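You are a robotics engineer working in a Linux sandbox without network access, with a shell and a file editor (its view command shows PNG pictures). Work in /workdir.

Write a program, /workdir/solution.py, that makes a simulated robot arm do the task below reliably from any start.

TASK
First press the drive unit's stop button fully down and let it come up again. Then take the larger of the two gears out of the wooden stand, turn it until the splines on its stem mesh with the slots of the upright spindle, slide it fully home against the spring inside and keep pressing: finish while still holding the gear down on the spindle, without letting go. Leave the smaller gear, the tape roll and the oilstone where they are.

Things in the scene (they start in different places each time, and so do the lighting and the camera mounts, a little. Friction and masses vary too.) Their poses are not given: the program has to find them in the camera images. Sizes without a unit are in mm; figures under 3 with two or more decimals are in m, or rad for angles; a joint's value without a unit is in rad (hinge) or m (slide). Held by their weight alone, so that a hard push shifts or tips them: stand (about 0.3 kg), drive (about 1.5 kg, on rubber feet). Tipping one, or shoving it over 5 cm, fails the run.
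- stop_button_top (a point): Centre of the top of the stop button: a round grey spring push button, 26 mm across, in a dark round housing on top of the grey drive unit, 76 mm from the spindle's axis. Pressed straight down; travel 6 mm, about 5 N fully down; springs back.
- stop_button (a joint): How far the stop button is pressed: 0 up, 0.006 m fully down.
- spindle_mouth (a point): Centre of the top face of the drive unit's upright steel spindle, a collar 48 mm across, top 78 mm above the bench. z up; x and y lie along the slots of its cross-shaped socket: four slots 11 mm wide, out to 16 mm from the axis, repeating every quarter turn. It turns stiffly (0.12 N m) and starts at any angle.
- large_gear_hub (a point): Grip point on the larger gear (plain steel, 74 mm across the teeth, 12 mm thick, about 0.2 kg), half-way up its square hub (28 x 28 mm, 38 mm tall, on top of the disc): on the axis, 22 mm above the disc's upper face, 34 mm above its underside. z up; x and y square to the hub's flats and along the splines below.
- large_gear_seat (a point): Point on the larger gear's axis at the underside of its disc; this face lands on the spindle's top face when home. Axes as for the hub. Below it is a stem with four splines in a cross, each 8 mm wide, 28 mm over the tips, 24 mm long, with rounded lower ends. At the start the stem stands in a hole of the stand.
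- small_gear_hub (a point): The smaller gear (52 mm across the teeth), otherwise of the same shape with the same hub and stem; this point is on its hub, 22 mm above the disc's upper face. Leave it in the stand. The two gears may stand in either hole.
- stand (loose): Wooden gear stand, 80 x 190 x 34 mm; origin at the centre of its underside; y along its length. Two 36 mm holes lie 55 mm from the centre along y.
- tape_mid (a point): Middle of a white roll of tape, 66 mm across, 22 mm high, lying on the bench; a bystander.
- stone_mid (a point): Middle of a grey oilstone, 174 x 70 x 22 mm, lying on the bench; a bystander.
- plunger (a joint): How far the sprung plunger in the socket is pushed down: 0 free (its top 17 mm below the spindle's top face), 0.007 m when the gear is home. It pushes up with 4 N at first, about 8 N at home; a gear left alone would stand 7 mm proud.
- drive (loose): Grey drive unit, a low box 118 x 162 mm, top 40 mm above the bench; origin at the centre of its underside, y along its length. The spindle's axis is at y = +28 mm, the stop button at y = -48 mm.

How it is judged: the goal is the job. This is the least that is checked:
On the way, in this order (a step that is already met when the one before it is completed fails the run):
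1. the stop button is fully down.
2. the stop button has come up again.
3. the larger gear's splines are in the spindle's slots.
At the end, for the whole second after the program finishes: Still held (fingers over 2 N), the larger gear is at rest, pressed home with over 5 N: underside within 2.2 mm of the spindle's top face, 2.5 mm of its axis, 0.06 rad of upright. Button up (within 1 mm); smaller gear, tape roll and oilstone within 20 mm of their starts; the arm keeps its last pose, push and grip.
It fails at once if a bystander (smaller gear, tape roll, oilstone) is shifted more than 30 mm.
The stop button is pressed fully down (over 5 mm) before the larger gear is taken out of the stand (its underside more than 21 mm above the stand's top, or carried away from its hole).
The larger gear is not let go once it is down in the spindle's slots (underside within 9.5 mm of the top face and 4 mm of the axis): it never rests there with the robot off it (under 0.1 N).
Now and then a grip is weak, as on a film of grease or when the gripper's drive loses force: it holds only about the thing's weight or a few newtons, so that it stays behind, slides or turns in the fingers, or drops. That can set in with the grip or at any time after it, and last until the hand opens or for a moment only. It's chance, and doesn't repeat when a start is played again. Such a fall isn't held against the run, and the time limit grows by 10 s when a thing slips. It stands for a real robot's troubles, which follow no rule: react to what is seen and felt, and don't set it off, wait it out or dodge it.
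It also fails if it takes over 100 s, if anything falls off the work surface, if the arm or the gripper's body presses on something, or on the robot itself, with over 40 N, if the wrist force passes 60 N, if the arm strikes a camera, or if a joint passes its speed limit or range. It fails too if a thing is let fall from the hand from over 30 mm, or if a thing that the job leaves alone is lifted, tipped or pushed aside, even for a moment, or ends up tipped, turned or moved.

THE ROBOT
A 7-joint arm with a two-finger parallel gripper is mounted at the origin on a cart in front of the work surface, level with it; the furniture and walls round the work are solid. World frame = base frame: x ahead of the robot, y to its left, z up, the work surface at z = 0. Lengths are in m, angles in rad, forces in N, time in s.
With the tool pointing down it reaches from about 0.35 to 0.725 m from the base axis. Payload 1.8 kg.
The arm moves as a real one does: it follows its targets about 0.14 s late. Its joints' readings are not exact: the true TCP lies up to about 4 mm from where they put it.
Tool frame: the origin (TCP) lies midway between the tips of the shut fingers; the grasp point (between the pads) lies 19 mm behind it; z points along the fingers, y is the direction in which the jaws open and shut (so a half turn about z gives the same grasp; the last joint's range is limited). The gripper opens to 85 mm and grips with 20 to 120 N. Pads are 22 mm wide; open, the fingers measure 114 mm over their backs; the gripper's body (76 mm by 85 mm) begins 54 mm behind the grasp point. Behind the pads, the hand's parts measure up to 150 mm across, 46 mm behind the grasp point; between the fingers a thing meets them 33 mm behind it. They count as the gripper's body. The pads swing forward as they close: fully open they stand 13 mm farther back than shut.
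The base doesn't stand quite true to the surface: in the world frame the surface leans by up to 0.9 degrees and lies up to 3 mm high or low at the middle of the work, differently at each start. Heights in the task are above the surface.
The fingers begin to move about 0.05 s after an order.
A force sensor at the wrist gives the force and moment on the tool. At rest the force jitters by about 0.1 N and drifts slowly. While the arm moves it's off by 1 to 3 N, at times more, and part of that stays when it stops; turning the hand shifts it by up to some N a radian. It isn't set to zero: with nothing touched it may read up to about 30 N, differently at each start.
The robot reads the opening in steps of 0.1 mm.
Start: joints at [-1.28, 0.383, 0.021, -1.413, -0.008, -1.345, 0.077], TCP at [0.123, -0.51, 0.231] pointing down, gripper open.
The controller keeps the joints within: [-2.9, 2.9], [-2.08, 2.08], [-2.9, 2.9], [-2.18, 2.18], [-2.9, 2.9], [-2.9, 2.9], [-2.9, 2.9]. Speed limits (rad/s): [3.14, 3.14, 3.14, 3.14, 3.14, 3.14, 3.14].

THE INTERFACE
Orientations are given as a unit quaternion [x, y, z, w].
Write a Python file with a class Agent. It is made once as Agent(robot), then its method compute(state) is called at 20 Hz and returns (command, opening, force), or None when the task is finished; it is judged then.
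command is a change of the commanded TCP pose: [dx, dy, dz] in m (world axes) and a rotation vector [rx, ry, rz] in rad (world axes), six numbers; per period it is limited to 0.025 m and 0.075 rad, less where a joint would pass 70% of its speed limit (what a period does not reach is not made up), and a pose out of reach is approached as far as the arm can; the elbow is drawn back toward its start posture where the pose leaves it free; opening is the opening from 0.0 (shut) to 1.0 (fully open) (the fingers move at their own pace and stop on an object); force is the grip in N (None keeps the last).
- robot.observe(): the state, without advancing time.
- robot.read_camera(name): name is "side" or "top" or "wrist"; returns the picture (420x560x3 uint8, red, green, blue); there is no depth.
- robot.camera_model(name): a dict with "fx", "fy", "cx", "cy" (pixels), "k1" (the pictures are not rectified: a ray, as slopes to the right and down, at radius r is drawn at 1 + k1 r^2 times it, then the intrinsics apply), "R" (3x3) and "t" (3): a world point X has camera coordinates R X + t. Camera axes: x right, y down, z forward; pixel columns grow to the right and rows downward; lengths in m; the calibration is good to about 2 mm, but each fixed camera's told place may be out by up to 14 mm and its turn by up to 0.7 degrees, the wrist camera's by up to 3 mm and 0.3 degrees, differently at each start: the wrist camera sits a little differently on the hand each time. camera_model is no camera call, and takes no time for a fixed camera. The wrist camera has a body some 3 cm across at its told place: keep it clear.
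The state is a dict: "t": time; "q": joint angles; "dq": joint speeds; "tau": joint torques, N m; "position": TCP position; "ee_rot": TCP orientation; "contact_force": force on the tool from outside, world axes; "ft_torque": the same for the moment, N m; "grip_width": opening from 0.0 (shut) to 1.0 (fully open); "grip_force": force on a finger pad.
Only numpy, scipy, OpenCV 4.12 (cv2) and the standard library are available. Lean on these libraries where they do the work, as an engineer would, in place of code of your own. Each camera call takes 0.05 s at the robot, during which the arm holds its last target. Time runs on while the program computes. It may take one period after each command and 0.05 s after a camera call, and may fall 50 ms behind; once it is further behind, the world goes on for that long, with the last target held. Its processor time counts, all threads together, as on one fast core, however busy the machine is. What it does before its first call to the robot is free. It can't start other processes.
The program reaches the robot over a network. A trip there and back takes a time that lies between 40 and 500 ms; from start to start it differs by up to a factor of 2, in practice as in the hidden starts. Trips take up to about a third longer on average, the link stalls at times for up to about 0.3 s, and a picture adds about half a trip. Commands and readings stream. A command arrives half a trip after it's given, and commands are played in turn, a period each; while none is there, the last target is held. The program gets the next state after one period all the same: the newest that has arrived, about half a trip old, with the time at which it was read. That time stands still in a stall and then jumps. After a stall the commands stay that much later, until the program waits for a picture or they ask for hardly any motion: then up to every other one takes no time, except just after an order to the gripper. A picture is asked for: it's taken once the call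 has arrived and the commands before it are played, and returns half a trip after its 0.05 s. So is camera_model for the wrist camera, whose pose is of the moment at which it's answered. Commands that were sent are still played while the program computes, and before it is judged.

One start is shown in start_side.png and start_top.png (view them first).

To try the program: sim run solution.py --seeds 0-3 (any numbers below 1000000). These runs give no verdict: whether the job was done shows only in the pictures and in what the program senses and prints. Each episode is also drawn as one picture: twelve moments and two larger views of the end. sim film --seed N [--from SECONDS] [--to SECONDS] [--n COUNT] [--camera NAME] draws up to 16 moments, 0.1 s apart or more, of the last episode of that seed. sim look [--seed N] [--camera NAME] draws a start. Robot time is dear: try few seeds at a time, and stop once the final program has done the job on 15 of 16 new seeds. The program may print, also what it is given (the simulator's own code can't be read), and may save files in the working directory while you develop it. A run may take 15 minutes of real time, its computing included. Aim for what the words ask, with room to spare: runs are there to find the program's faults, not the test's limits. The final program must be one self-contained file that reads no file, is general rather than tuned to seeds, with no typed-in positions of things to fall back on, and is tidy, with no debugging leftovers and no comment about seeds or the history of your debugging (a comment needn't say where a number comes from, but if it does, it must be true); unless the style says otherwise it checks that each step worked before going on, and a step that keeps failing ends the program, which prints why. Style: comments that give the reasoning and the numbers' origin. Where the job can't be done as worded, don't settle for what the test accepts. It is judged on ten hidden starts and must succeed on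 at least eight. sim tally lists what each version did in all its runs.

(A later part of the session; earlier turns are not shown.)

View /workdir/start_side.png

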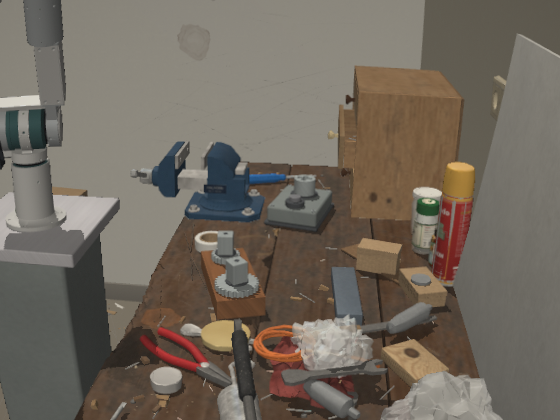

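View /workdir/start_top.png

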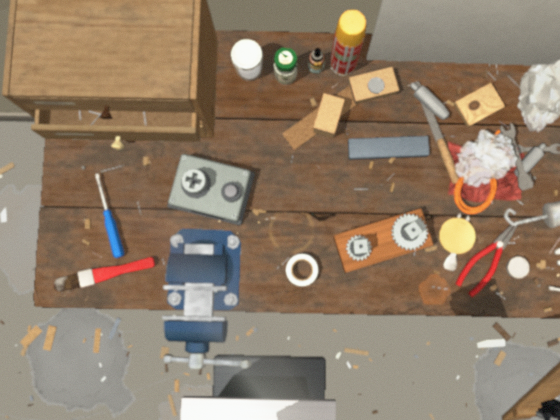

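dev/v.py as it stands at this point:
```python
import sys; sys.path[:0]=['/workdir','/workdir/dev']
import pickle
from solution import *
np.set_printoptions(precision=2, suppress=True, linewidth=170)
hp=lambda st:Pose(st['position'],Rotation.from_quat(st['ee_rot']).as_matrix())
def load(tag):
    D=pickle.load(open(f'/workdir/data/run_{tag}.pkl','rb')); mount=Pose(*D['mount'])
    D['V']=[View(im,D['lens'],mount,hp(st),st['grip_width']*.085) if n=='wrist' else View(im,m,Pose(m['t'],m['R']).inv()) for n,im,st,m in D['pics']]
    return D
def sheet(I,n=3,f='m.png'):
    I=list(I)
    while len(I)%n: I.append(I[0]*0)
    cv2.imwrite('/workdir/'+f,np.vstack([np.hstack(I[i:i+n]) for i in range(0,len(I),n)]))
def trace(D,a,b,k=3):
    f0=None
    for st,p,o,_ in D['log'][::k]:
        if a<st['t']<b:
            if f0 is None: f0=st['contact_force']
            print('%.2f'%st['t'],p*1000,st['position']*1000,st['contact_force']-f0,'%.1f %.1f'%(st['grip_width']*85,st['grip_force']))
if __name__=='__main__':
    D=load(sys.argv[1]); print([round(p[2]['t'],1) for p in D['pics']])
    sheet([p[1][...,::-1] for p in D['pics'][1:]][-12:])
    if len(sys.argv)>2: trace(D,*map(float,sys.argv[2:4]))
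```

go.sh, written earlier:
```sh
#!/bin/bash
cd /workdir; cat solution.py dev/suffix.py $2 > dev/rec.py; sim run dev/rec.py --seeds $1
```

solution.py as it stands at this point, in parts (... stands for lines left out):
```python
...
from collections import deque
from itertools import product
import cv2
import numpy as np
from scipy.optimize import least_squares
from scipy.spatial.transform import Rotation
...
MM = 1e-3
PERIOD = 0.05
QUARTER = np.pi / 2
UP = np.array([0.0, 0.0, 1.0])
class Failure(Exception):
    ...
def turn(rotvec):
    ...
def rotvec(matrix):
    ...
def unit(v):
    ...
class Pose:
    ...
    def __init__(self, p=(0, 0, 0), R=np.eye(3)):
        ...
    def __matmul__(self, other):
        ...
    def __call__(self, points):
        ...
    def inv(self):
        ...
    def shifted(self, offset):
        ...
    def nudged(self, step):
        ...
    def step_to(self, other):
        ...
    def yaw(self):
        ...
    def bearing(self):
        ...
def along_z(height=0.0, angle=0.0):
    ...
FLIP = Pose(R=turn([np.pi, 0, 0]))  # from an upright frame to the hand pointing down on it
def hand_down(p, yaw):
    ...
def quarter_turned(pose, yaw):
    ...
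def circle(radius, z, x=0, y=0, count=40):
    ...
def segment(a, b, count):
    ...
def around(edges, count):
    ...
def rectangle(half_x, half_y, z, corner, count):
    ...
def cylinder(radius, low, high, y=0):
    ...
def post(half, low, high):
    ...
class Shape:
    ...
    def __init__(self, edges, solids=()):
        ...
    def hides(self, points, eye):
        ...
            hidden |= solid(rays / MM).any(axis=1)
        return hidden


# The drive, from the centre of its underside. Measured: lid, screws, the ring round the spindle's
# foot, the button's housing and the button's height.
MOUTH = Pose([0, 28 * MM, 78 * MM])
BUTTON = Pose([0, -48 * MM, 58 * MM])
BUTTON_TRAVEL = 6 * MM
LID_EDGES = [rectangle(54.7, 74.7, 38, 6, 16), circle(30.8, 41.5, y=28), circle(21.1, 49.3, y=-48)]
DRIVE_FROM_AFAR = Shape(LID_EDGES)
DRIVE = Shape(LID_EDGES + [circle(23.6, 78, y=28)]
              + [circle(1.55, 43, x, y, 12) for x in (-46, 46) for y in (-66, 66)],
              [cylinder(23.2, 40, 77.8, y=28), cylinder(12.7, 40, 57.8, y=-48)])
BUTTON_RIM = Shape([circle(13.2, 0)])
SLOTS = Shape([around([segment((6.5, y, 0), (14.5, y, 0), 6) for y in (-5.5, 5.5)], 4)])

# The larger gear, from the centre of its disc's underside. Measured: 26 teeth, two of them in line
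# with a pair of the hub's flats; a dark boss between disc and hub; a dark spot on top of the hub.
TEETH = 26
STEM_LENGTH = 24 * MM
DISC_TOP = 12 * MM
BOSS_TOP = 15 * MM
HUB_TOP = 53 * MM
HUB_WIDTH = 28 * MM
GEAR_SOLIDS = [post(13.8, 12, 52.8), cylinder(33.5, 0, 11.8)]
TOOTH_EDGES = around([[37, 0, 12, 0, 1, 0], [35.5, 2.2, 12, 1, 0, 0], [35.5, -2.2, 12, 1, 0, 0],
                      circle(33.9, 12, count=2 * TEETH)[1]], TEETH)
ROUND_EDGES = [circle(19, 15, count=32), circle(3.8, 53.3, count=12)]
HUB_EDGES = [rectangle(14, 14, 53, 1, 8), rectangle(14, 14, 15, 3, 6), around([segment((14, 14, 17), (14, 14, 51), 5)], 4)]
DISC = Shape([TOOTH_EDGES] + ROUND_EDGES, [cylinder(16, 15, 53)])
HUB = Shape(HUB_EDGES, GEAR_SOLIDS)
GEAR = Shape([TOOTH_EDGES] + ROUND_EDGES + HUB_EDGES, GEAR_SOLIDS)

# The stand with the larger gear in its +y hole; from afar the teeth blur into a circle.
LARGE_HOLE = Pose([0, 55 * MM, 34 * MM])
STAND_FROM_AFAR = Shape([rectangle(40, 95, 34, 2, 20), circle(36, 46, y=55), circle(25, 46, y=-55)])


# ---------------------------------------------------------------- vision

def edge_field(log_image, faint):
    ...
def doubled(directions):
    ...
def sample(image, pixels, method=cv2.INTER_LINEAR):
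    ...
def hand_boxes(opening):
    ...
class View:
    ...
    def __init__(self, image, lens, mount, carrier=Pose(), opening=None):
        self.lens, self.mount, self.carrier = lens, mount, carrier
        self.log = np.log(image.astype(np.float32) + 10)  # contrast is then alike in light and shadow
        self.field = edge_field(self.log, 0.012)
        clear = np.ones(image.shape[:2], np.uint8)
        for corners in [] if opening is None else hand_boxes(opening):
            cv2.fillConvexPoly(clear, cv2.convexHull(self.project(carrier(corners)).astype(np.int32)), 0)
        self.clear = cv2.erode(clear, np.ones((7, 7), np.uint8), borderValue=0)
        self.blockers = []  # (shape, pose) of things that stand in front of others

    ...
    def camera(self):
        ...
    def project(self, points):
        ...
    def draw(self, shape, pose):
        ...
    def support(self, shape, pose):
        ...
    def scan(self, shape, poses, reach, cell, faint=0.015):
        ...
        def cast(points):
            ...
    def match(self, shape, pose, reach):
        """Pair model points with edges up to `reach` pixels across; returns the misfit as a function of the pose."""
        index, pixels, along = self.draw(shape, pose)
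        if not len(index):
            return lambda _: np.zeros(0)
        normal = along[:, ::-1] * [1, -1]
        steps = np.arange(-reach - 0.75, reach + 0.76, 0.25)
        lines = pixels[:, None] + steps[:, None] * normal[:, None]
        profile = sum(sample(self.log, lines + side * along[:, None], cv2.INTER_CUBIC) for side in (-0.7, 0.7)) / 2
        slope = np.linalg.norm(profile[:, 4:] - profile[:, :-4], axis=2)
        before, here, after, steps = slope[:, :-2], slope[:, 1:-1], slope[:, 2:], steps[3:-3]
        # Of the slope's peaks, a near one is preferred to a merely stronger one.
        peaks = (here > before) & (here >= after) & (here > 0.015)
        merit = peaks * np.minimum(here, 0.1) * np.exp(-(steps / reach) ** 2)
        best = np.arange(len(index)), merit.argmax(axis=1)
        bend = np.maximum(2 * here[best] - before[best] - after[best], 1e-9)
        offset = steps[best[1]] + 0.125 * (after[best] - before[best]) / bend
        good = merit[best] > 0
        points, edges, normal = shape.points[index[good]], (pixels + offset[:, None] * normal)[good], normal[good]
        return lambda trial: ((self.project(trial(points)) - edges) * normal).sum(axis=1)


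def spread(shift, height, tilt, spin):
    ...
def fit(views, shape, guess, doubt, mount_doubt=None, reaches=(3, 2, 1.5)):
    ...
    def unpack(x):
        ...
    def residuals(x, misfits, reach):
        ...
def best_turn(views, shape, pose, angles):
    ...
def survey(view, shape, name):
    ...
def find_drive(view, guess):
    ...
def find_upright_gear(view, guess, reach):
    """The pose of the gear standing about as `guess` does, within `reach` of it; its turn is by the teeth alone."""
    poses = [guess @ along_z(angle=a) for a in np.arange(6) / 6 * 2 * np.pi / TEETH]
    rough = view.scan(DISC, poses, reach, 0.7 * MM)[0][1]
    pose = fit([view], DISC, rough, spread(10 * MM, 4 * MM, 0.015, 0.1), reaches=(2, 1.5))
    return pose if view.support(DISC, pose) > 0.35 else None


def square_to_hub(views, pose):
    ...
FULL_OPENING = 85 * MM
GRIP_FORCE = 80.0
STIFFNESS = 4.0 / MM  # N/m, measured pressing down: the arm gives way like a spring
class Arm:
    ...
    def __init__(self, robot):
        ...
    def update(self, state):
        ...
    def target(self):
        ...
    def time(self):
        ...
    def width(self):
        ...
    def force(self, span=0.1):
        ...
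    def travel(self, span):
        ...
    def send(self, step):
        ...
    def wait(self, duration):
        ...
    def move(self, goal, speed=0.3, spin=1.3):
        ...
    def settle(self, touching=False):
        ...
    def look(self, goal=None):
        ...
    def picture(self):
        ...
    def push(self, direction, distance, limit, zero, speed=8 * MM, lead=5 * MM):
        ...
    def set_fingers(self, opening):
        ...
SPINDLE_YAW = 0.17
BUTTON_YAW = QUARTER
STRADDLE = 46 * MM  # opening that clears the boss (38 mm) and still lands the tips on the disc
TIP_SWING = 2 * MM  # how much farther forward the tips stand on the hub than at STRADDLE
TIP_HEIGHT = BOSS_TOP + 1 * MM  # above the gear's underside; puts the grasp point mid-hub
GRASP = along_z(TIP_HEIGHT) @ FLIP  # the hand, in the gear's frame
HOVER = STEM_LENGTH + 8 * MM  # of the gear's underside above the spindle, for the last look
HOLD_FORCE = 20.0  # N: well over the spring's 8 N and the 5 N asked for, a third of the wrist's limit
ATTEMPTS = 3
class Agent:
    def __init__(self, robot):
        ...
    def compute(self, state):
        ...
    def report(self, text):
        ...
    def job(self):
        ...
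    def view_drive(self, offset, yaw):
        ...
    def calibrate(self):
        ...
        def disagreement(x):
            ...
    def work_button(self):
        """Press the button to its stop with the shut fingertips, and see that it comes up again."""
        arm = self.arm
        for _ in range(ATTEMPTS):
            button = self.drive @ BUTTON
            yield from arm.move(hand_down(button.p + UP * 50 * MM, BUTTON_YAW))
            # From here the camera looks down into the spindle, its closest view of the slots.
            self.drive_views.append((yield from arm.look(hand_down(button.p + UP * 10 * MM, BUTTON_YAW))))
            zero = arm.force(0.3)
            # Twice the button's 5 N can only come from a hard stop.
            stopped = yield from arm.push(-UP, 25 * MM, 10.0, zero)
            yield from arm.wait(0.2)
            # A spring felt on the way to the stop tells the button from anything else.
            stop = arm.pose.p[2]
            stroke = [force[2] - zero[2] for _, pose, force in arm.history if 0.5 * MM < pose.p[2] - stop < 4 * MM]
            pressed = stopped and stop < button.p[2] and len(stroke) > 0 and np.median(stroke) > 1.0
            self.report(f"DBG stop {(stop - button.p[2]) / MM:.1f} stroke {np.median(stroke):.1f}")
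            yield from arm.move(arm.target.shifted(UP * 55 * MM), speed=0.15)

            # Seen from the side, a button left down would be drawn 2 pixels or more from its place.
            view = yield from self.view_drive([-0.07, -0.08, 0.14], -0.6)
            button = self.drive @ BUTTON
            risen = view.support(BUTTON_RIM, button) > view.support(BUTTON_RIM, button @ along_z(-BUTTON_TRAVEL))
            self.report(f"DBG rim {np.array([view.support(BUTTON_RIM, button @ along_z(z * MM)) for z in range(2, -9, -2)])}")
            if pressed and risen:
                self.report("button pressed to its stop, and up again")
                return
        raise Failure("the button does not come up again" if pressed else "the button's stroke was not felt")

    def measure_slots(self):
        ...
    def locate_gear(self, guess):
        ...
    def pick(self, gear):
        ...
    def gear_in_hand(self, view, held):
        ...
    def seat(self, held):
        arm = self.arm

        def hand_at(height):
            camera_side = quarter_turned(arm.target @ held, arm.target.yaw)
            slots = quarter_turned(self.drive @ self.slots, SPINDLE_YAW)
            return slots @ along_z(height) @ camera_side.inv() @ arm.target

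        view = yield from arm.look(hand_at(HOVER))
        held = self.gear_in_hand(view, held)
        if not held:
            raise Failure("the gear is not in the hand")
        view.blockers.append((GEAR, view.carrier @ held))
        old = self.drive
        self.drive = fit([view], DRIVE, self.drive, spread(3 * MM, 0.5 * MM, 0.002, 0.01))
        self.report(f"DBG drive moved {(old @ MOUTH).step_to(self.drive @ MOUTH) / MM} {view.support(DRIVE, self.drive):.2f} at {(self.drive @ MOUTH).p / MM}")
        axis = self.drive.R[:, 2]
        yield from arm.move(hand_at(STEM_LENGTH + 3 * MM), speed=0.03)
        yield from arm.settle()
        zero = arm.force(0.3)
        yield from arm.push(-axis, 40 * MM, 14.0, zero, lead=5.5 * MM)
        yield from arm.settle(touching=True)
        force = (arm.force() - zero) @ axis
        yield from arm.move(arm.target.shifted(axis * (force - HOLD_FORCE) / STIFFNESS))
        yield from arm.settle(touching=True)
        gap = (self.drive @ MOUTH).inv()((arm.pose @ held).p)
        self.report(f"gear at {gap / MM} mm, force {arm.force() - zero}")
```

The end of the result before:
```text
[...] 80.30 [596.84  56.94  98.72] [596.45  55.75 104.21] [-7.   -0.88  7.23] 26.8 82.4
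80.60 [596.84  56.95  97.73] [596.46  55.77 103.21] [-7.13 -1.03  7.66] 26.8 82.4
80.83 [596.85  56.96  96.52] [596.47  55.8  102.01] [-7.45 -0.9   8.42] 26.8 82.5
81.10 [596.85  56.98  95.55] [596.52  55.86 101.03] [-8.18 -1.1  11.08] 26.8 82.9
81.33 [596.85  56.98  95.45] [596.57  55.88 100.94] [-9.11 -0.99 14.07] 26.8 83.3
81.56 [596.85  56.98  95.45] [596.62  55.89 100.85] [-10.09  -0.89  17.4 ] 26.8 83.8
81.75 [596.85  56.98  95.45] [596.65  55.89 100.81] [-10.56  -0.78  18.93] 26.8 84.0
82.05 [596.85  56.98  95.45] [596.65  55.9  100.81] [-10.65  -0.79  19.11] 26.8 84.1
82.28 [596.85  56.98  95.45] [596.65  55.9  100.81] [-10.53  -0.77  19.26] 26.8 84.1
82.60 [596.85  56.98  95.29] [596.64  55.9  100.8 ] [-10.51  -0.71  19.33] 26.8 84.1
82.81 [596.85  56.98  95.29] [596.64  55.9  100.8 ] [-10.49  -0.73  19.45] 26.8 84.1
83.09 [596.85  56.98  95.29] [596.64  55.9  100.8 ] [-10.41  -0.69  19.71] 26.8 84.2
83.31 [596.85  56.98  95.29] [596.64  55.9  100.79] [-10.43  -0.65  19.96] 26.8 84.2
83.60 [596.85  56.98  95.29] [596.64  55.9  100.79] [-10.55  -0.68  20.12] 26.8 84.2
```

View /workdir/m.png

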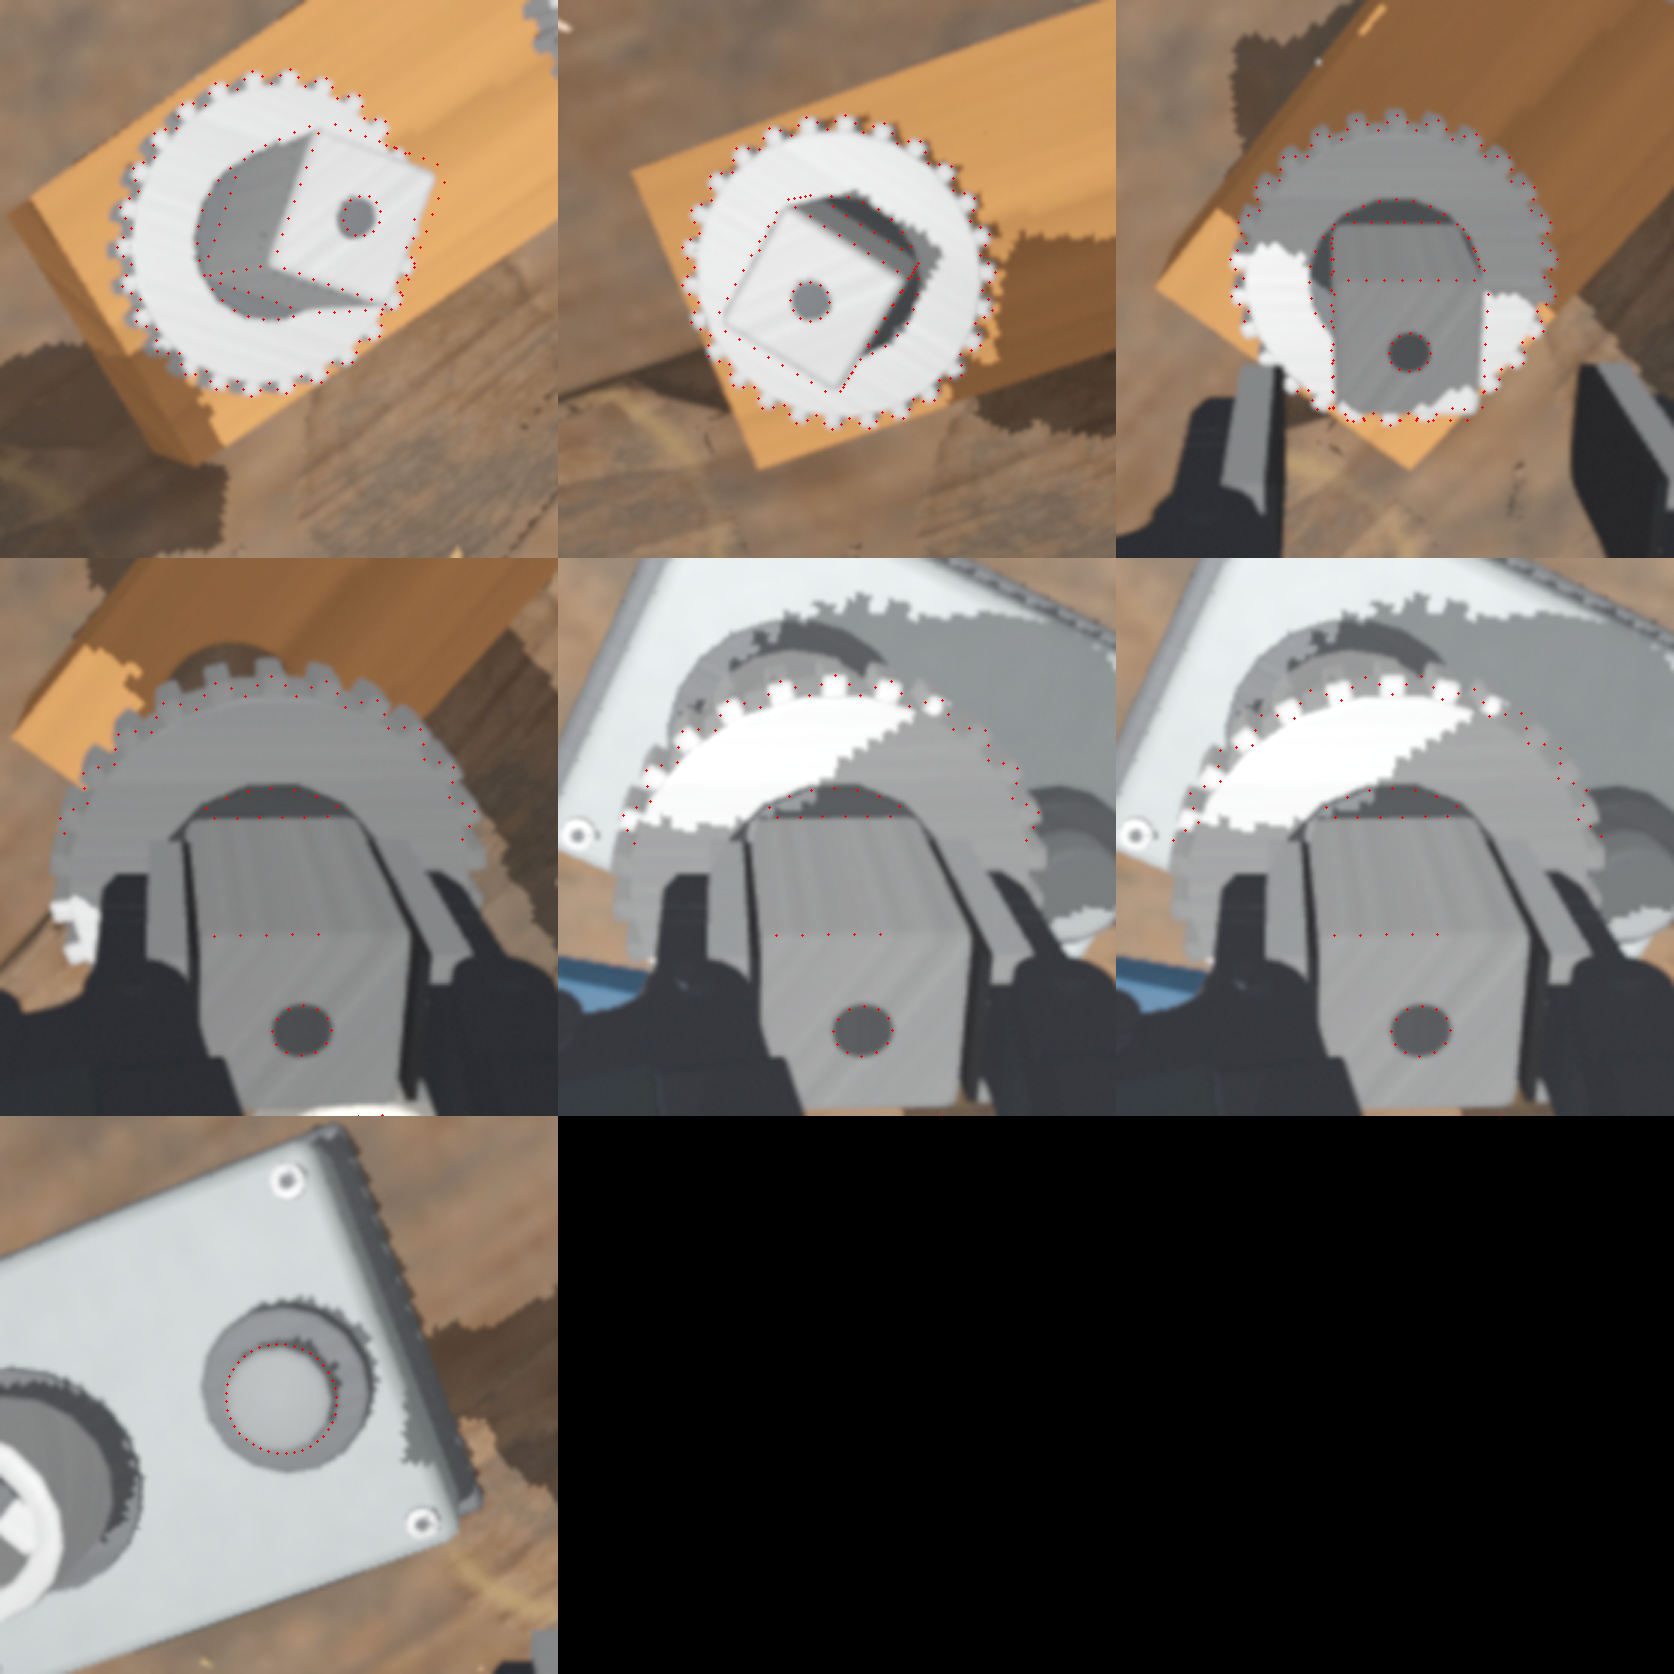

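```bash
cd /workdir; cat > dev/t5.py <<'E'
from v import *
D=load('231304'); V=D['V']; dr=Pose(*D['drive'])
def ov(i,sh,p,r=93):
    v=V[i]; px=v.draw(sh,p)[1]; c=np.clip(px.mean(0).astype(int)-r,0,[560-2*r,420-2*r])
    o=cv2.resize(D['pics'][i][1][c[1]:c[1]+2*r,c[0]:c[0]+2*r,::-1],None,fx=3,fy=3,interpolation=cv2.INTER_CUBIC)
    for a in (px-c)*3+1: cv2.circle(o,tuple(np.round(a).astype(int)),1,(0,0,255),-1)
    return o
names='tip root tw dr dz spot spz hub top'.split()
g0=np.array([37,34,2.2,19,13.5,4,50.5,14,50])
def model(g):
    G=dict(zip(names,g)); h=G['hub']
    t=[around([[G['tip'],0,z,0,1,0],[35.5,G['tw'],z,1,0,0],[35.5,-G['tw'],z,1,0,0],circle(G['root'],z,count=52)[1]][:4 if z else 4],26) for z in (12,)]
    t+=[around([[G['tip'],0,0,0,1,0],circle(G['root'],0,count=52)[1]],26)]
    return Shape(t+[circle(G['dr'],G['dz'],count=32),circle(G['spot'],G['spz'],count=12),rectangle(h,h,G['top'],1,8),rectangle(h,h,G['dz'],3,6),around([segment((h,h,16),(h,h,48),5)],4)],[post(13.7,12,49.3),cylinder(33.7,0,11.8),lambda p:cylinder(36.8,0,11.5)(p)&(np.cos(26*np.arctan2(p[...,1],p[...,0]))>0.1)])
I=[4,7,8,9,10,11]; poses=[]
M=model(g0)
for i in I:
    v=V[i]
    if i<10: c=[Pose([.5525,-.176,.038],dr.R)@along_z(angle=2.266+.252)]
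    else: c=[v.carrier@GRASP.inv()@along_z(-.0005,a) for a in (0,QUARTER)]
    g=v.scan(M,c,.006,.0005)[0][1]; poses.append(fit([v],M,g,spread(.003,.003,.01,.02),reaches=(2,1.5)))
n=len(g0); x=np.r_[g0,np.zeros(6*len(I))]; sc=np.array([1e-3]*3+[.01]*3)
po=lambda x,j:poses[j].nudged(x[n+6*j:n+6+6*j]*sc)
class Sub:
    pass
for k in (2,1.5,1.5,1.5):
    M=model(x[:n]); ms=[V[i].match(M,po(x,j),k) for j,i in enumerate(I)]; P0=M.points.copy()
    from scipy.spatial import cKDTree
    tree=cKDTree(P0)
    def f(x):
        P=model(x[:n]).points
        return np.concatenate([m(lambda pts:po(x,j)(P[tree.query(pts)[1]])) for j,m in enumerate(ms)]+[(x[:n]-g0)*.3,x[n:].reshape(-1,6)[:,3:5].ravel()])
    x=least_squares(f,x,loss='cauchy',f_scale=.3,max_nfev=15).x
print({k:round(float(v),2) for k,v in zip(names,x)})
M=model(x[:n])
for j,i in enumerate(I):
    g=po(x,j); h=g if i<10 else V[i].carrier.inv()@g
    print(i,h.p*1000,h.R[:,2]*1000,V[i].support(M,g))
sheet([ov(i,M,po(x,j)) for j,i in enumerate(I)])
E
python3 dev/t5.py
```

View /workdir/m.png

```text
{'tip': 40.95, 'root': 37.32, 'tw': 2.14, 'dr': 21.25, 'dz': 14.61, 'spot': 4.26, 'spz': 55.99, 'hub': 15.19, 'top': 54.49}
4 [ 2.95e+11 -6.33e+09  1.99e+11] [ -5.54   9.88 999.94] 0.0
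7 [ 548.08 -186.17   14.02] [ -0.77   4.67 999.99] 0.5206960533822025
8 [ 551.52 -172.36   16.15] [ -6.27 -11.82 999.91] 0.412584848465829
9 [ 546.07 -170.78   17.55] [  3.54  -7.31 999.97] 0.5094718541642224
10 [-9.96  2.58 31.53] [ -11.35   -4.36 -999.93] 0.6013820346557351
11 [-10.07   2.38  31.68] [ -10.81   -0.54 -999.94] 0.5533104696830439
/workdir/solution.py:41: RuntimeWarning: invalid value encountered in divide
  return v / np.linalg.norm(v, axis=-1, keepdims=True)
/workdir/dev/t5.py:4: RuntimeWarning: Mean of empty slice.
  v=V[i]; px=v.draw(sh,p)[1]; c=np.clip(px.mean(0).astype(int)-r,0,[560-2*r,420-2*r])
numpy/_core/_methods.py:136: RuntimeWarning: invalid value encountered in divide
  ret = um.true_divide(
/workdir/dev/t5.py:4: RuntimeWarning: invalid value encountered in cast
  v=V[i]; px=v.draw(sh,p)[1]; c=np.clip(px.mean(0).astype(int)-r,0,[560-2*r,420-2*r])
```

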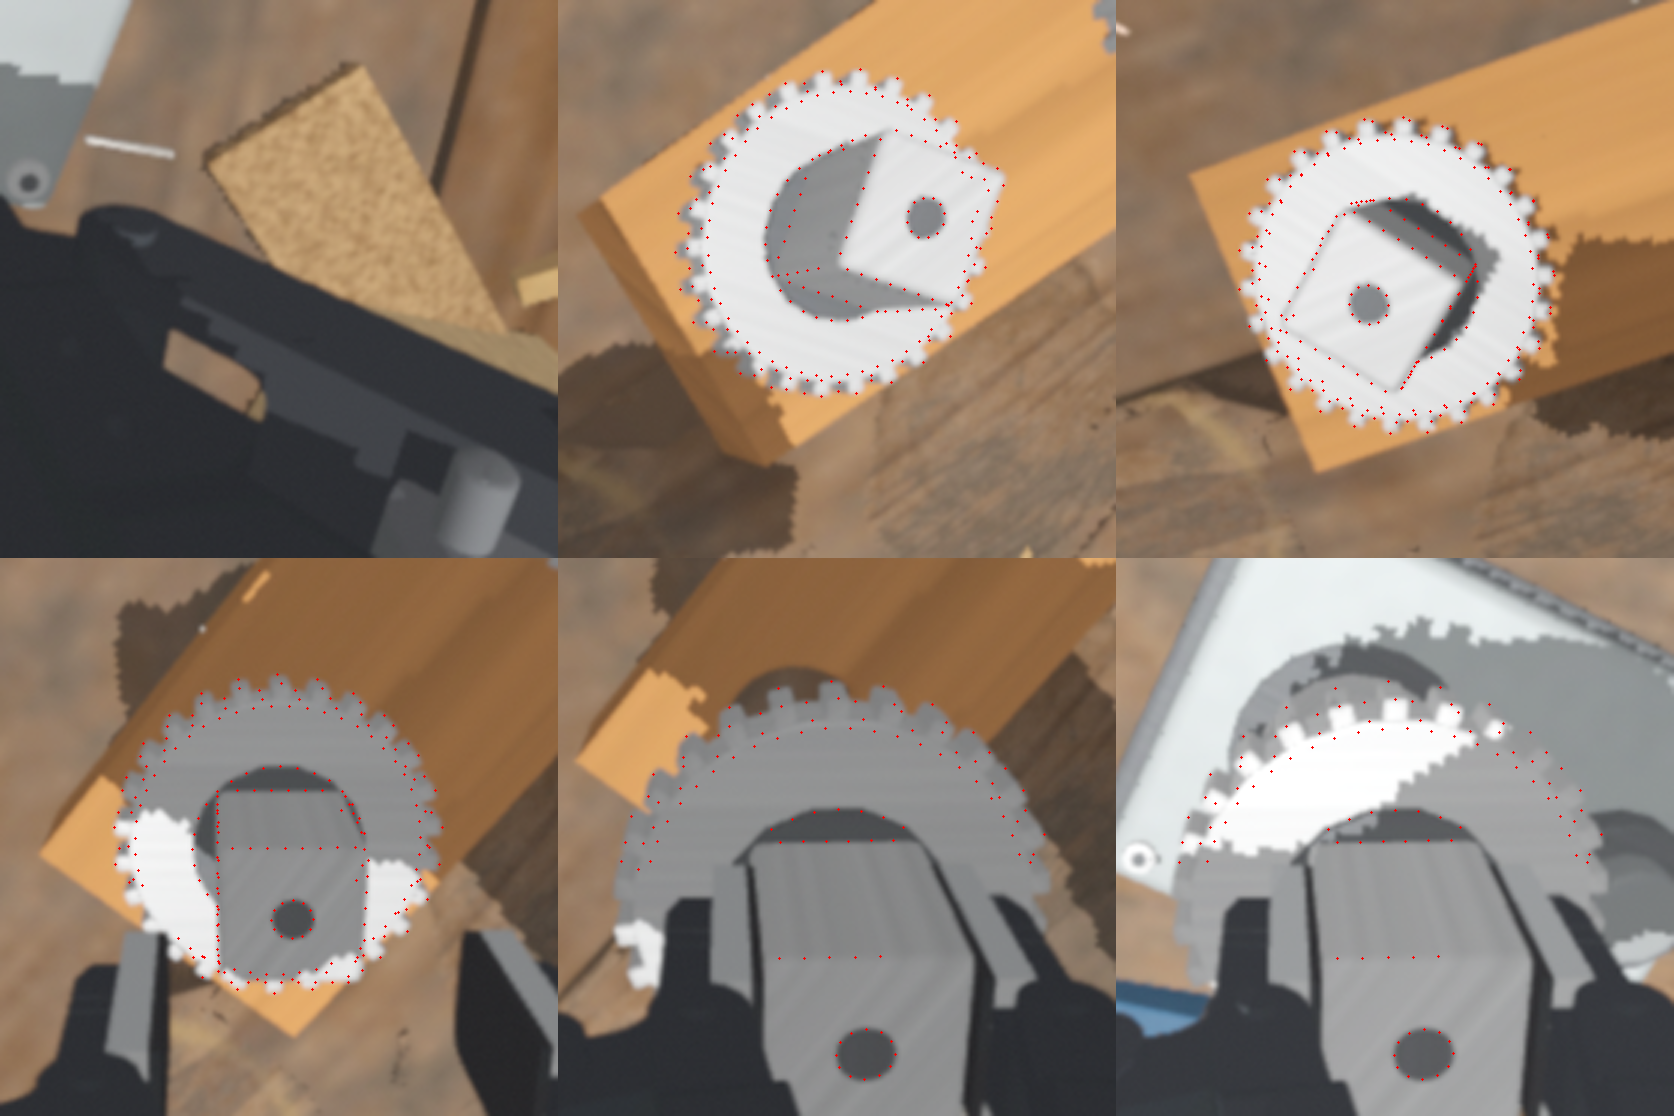

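```bash
cd /workdir; sed -i 's/I=\[4,7/I=[3,7/; s/(x\[:n\]-g0)\*.3/(x[:n]-g0)*np.array([100,1,1,1,1,1,1,1,1])/' dev/t5.py; python3 dev/t5.py
```

View /workdir/m.png

```text
{'tip': 37.0, 'root': 33.75, 'tw': 2.06, 'dr': 19.19, 'dz': 14.26, 'spot': 3.84, 'spz': 51.69, 'hub': 13.75, 'top': 50.35}
3 [ 551.96 -175.59   39.38] [  -0.78    2.55 1000.  ] 0.796964363830018
7 [ 551.95 -175.6    39.41] [ -1.11   3.71 999.99] 0.8114811756090113
8 [ 552.91 -176.76   40.51] [ -6.54 -11.39 999.91] 0.8754987453763203
9 [ 552.44 -175.93   39.06] [  3.45  -7.38 999.97] 0.7162005295031666
10 [-2.04  0.67 15.97] [  -8.95   -5.22 -999.95] 0.7490602321900589
11 [-2.01  0.45 16.  ] [ -10.68   -1.17 -999.94] 0.8081457377416584
```

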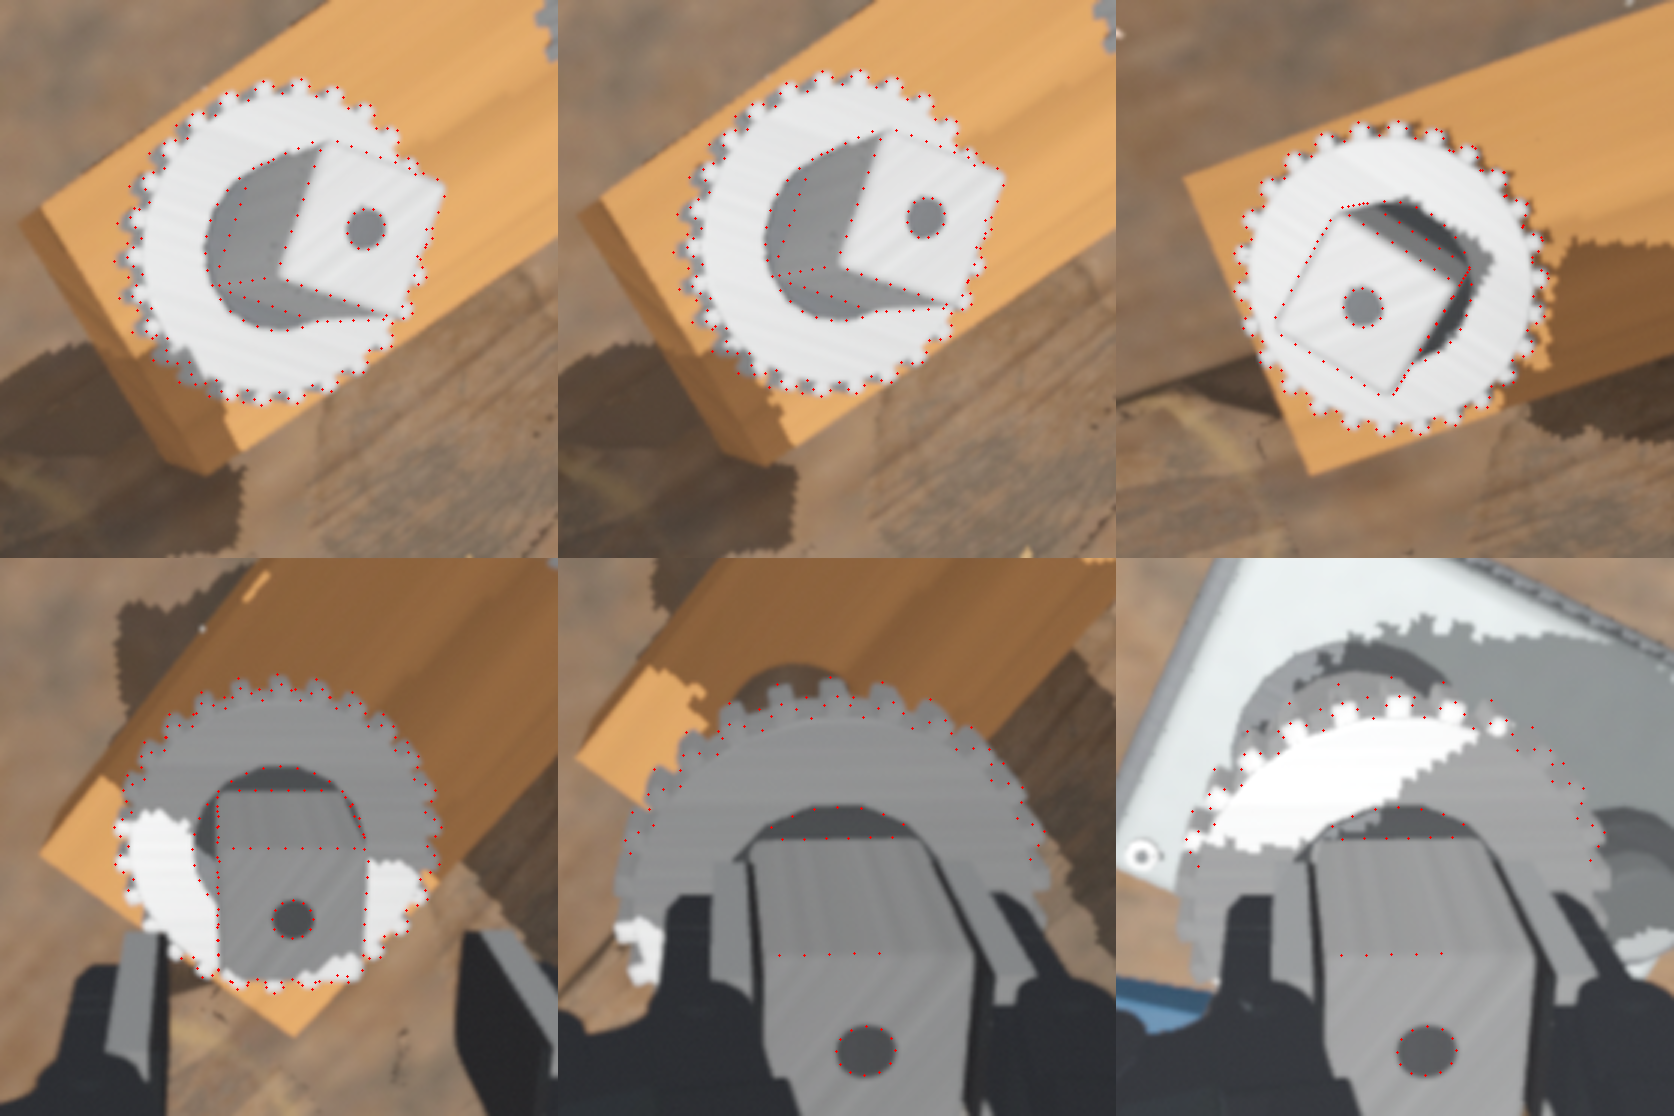

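```bash
cd /workdir; python3 - <<'E'
s=open('solution.py').read()
def rep(a,b,new):
    global s
    i=s.index(a); j=s.index(b,i); s=s[:i]+new+s[j:]
s=s.replace('''        self.log = np.log(image.astype(np.float32) + 10)  # contrast is then alike in light and shadow
''','''        self.image = image.astype(np.float32) + 10
        self.log = np.log(self.image)  # contrast is then alike in light and shadow
''')
s=s.replace("sum(sample(self.log, lines","sum(sample(self.image, lines")
s=s.replace('''        peaks = (here > before) & (here >= after) & (here > 0.015)
        merit = peaks * np.minimum(here, 0.1) *''','''        contrast = here / profile[:, 3:-3].mean(axis=2)
        peaks = (here > before) & (here >= after) & (contrast > 0.015)
        merit = peaks * np.minimum(contrast, 0.1) *''')
open('solution.py','w').write(s)
E
python3 dev/t5.py
cat > dev/t6.py <<'E'
from v import *
from scipy.spatial import cKDTree
D=load('231304'); V=D['V']; dr=Pose(*D['drive'])
names='sx sy sz sr ringr ringz hr hz br bz hw hl spr topz'.split()
g0=np.array([46,66,43,1.7,31,41.5,21,49.5,13,58,55,75,24,38])
def model(g):
    G=dict(zip(names,g)); parts=[circle(G['sr'],G['sz'],a*G['sx'],b*G['sy'],12) for a in (-1,1) for b in (-1,1)]
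    parts+=[circle(G['ringr'],G['ringz'],0,28),circle(G['hr'],G['hz'],0,-48),circle(G['br'],G['bz'],0,-48),circle(G['spr'],78,0,28),rectangle(G['hw'],G['hl'],G['topz'],6,16)]
    parts+=[np.c_[sl(SLOTS.points)*1000,SLOTS.tangents@sl.R.T]]
    return Shape(parts,DRIVE.solids)
sl=Pose(*D['slots'])
I=[1,2,3,4,7,8,9,10]; I=[1,2,3,4,7]
n=len(g0); x=np.r_[g0,np.zeros(12)]; sc=np.array([1e-3]*3+[.01]*3); m0=Pose(*D['mount0']); mount=V[1].mount
x[n+6:]=m0.step_to(mount)/sc
def po(x):
    t=m0.nudged(x[n+6:]*sc); mount.p,mount.R=t.p,t.R
    return dr.nudged(x[n:n+6]*sc)
for k in (2,1.5,1.5,1.5):
    M=model(x[:n]); ms=[V[i].match(M,po(x),k) for i in I]; tree=cKDTree(M.points)
    def f(x):
        P=model(x[:n]).points; p=po(x)
        return np.concatenate([m(lambda pts:p(P[tree.query(pts)[1]])) for m in ms]+[(x[:n]-g0)*.2,x[n+6:]*.2])
    x=least_squares(f,x,loss='cauchy',f_scale=.3,max_nfev=15).x
print({k:round(float(v),2) for k,v in zip(names,x)}); print(x[n:],np.median(abs(f(x))))
M=model(x[:n]); p=po(x); print((p@MOUTH).p*1000,p.R[:,2]*1000)
for i in range(1,12):
    q=fit([V[i]],M,p,spread(.003,.003,.01,.01),reaches=(2,1.5)); print(i,(q@MOUTH).p*1000,q.R[:,2]*1000,round(V[i].support(M,q),2))
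for st,*_ in D['log']:
    if 77.2<st['t']<81.5 and np.random.rand()<.15:
        h=hp(st); g=h@Pose([-.002,.0005,.016],turn([0,-.01,0])@FLIP.R); print(st['t'],(g.p-(p@MOUTH).p)*1000,g.R[:,2]*1000)
E
python3 dev/t6.py
```

```text
{'tip': 37.0, 'root': 33.75, 'tw': 1.97, 'dr': 19.36, 'dz': 14.37, 'spot': 3.94, 'spz': 51.74, 'hub': 13.74, 'top': 50.39}
3 [ 551.86 -175.86   38.61] [  -1.23    0.8  1000.  ] 0.8077413562307997
7 [ 551.84 -175.9    38.55] [  -1.43    1.81 1000.  ] 0.8268543935807593
8 [ 552.87 -176.54   39.21] [ -6.7   -8.48 999.94] 0.8957850382587348
9 [ 552.31 -175.79   38.45] [  1.58  -8.08 999.97] 0.734242374974713
10 [-2.11  0.59 15.99] [  -7.75   -3.61 -999.96] 0.7684576707410012
11 [-2.04  0.43 16.15] [ -11.68   -0.57 -999.93] 0.818955698339091
{'sx': 46.1, 'sy': 66.17, 'sz': 42.2, 'sr': 1.73, 'ringr': 30.88, 'ringz': 40.35, 'hr': 21.32, 'hz': 47.47, 'br': 13.57, 'bz': 55.46, 'hw': 54.5, 'hl': 74.49, 'spr': 23.37, 'topz': 37.4}
[  0.68  -0.39  22.87  -0.16  -0.29   0.1    0.82  -1.75 -22.29  -0.61   0.29  -0.07] 0.22717111894824846
[594.73  55.94 107.15] [ -6.62  -9.16 999.94]
1 [594.67  55.87 107.29] [ -7.66 -10.71 999.91] 0.86
2 [594.72  55.93 107.16] [ -6.59  -9.03 999.94] 0.88
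3 [594.7   55.93 107.18] [ -7.06  -8.6  999.94] 0.9
4 [594.7   55.96 107.1 ] [ -6.91  -8.76 999.94] 0.88
5 [594.74  55.93 107.14] [ -5.92  -9.55 999.94] 0.91
6 [594.77  55.95 107.09] [ -6.16  -8.48 999.95] 0.88
7 [594.77  55.96 107.1 ] [ -6.22 -10.02 999.93] 0.9
8 [595.79  55.87 106.74] [ -6.58  -8.42 999.94] 0.73
9 [594.98  55.9  106.47] [ -5.5   -8.48 999.95] 0.78
10 [595.52  55.81 106.41] [ -5.    -8.3  999.95] 0.81
11 [594.08  56.13 107.32] [ -5.59  -8.18 999.95] 0.5
77.4083 [ 0.43 -0.22 -1.57] [-18.86 -11.39 999.76]
77.4583 [ 0.31 -0.26 -1.86] [-18.56 -11.32 999.76]
77.5833 [ 0.08 -0.31 -2.65] [-17.88 -11.26 999.78]
78.0417 [-0.1  -0.19 -6.16] [-17.33 -11.41 999.78]
78.2083 [-0.05 -0.17 -7.41] [-17.46 -11.58 999.78]
78.3 [-0.02 -0.21 -8.03] [-17.52 -11.8  999.78]
78.5083 [ 0.06 -0.37 -9.35] [-17.68 -11.78 999.77]
78.675 [  0.08  -0.49 -10.13] [-17.73 -11.81 999.77]
78.7333 [  0.1   -0.54 -10.53] [-17.76 -11.69 999.77]
79.1083 [  0.18  -0.92 -13.47] [-17.85 -11.79 999.77]
79.2667 [  0.19  -0.93 -14.72] [-17.84 -11.81 999.77]
79.4417 [  0.19  -0.92 -15.47] [-17.82 -11.8  999.77]
79.4583 [  0.19  -0.93 -15.51] [-17.84 -11.8  999.77]
79.7 [  0.25  -0.93 -15.93] [-18.2  -11.68 999.77]
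80.1833 [  0.3   -0.88 -18.22] [-18.83 -10.9  999.76]
80.3 [  0.31  -0.86 -19.  ] [-18.92 -10.62 999.76]
```

```bash
cd /workdir; python3 - <<'E'
s=open('solution.py').read()
def rep(a,b,new):
    global s
    i=s.index(a); j=s.index(b,i); s=s[:i]+new+s[j:]
rep("BUTTON = Pose","# The larger gear, from",'''BUTTON = Pose([0, -48 * MM, 61 * MM])
BUTTON_TRAVEL = 6 * MM
LID_EDGES = [rectangle(54.5, 74.5, 37.6, 6, 16), circle(30.9, 40.8, y=28), circle(21.2, 48, y=-48)]
DRIVE_FROM_AFAR = Shape(LID_EDGES)
DRIVE = Shape(LID_EDGES + [circle(23.5, 78, y=28)]
              + [circle(1.7, 42.4, x, y, 12) for x in (-46, 46) for y in (-66, 66)],
              [cylinder(23.2, 40, 77.8, y=28), cylinder(12.7, 40, 56, y=-48)])
BUTTON_RIM = Shape([circle(13.4, -5.3)])
SLOTS = Shape([around([segment((6.5, y, 0), (14.5, y, 0), 6) for y in (-5.5, 5.5)], 4)])

''')
rep("BOSS_TOP = 15","# The stand with",'''BOSS_TOP = 14.3 * MM
HUB_TOP = 50 * MM
HUB_WIDTH = 28 * MM
GEAR_SOLIDS = [post(13.6, 12, 49.8), cylinder(33.5, 0, 11.8),
               lambda p: cylinder(36.8, 0, 11.5)(p) & (np.cos(TEETH * np.arctan2(p[..., 1], p[..., 0])) > 0.1)]
# In shadow the teeth's upper edges fade, and the lower ones make the outline.
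TOOTH_EDGES = around([[[37, 0, z, 0, 1, 0], circle(33.8, z, count=2 * TEETH)[1]] for z in (0, 12)]
                     + [[35.5, y, 12, 1, 0, 0] for y in (-2, 2)], TEETH)
ROUND_EDGES = [circle(19.3, 14.3, count=32), circle(3.9, 51.6, count=12)]
HUB_EDGES = [rectangle(13.8, 13.8, 50.3, 1, 8), rectangle(13.8, 13.8, 14.3, 3, 6),
             around([segment((13.8, 13.8, 16), (13.8, 13.8, 48), 5)], 4)]
DISC = Shape([TOOTH_EDGES] + ROUND_EDGES, [cylinder(16, 15, 50)] + GEAR_SOLIDS[1:])
HUB = Shape(HUB_EDGES, GEAR_SOLIDS)
GEAR = Shape([TOOTH_EDGES] + ROUND_EDGES + HUB_EDGES, GEAR_SOLIDS)

''')
s=s.replace("spread(10 * MM, 4 * MM, 0.015, 0.1), reaches=(2, 1.5))","spread(10 * MM, 4 * MM, 0.002, 0.1), reaches=(2, 1.5))")
rep("            risen = view.support","            if pressed and risen",'''            rim = fit([view], BUTTON_RIM, button @ along_z(-BUTTON_TRAVEL / 2), spread(1e-6, 10 * MM, 1e-6, 1e-6))
            risen = rim.p[2] > button.p[2] - BUTTON_TRAVEL / 2
            self.report(f"DBG rim {(rim.p[2] - button.p[2]) / MM:.1f}")
''')
s=s.replace("button.p + UP * 10 * MM","button.p + UP * 8 * MM")
open('solution.py','w').write(s)
E
cat > dev/x1.py <<'E'

class Agent(Agent):
    def seat(self, held):
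        arm=self.arm
        def hand_at(height):
            camera_side = quarter_turned(arm.target @ held, arm.target.yaw)
            slots = quarter_turned(self.drive @ self.slots, SPINDLE_YAW)
            return slots @ along_z(height) @ camera_side.inv() @ arm.target
        home=arm.target
        view = yield from arm.look(hand_at(HOVER))
        held = self.gear_in_hand(view, held)
        view.blockers.append((GEAR, view.carrier @ held))
        old = self.drive
        self.drive = fit([view], DRIVE, self.drive, spread(3 * MM, 0.5 * MM, 0.002, 0.01))
        self.report(f"DBG drive moved {(old @ MOUTH).step_to(self.drive @ MOUTH) / MM}")
        axis = self.drive.R[:, 2]
        yield from arm.push(-axis, 20 * MM, 10.0, arm.force(0.3))
        c=hand_at(12*MM); slots = quarter_turned(self.drive @ self.slots, SPINDLE_YAW)
        for d in ([1,0,0],[-1,0,0],[0,1,0],[0,-1,0]):
            yield from arm.move(c); yield from arm.wait(1.3)
            z=arm.force(.3); u=slots.R@d
            yield from arm.move(c.shifted(u*2.6*MM)); yield from arm.wait(2.0)
            print(d, slots.inv()((arm.pose@held)([0,0,-.016]))*1000, slots.R.T@(arm.force()-z))
        yield from arm.move(c); yield from arm.wait(0.5)
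        yield from arm.move(hand_at(HOVER),speed=.05)
        mid=Pose((arm.target.p*.4+home.p*.6),arm.target.R)
        yield from arm.move(mid); arm.opening=0.032
        yield from arm.wait(1.5)
        yield from arm.look(hand_down(mid.p+[-.05,0,.08],0))
        yield from arm.look(hand_down(mid.p+[-.05,.05,.03],-.7))
E
dev/go.sh 1 dev/x1.py
```

```text
seed 1: ran (77.83 s, 0.97 s of it while the program computed)
  peaks (forces smoothed over 0.04 s; joint_speed as a share of its limit): {'wrist_N': 19.56, 'joint_speed': 0.42}
  printed:
     14.8 s  DBG stop -5.2 stroke 3.7
     20.1 s  DBG rim 0.2
     20.1 s  button pressed to its stop, and up again
     20.1 s  slots seen at 74.0 degrees to the drive (lead 0.89)
     34.0 s  disc felt -2.4 mm from where it was seen
     37.1 s  grip 27.0 mm, 81 N
     40.4 s  DBG in hand [-1.43  0.23 15.84] [ 0.   -0.   -0.01] 0.87
     44.8 s  DBG in hand [-1.34  0.12 15.41] [ 0.   -0.   -0.01] 0.83
     44.8 s  DBG drive moved [-0.75  0.34  0.02 -0.1  -0.01 -0.65]
    [1, 0, 0] [ 1.42  0.94 -4.45] [-5.57  0.65  0.68]
    [-1, 0, 0] [-0.52 -1.14 -3.44] [ 5.45  0.55 -1.01]
    [0, 1, 0] [ 0.65  1.39 -3.97] [-0.74 -1.89 -0.26]
    [0, -1, 0] [ 0.33 -1.65 -4.06] [ 0.19  2.41 -0.18]
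    tag 019704 mount corr [ 0.67  2.06 -0.03] [-3.35  2.02 -0.8 ] cpu [0.6  0.09 0.17 0.09 0.1 ]
seed 1 drawn, picture: /workdir/pics/film_6_1.png
1 run
```

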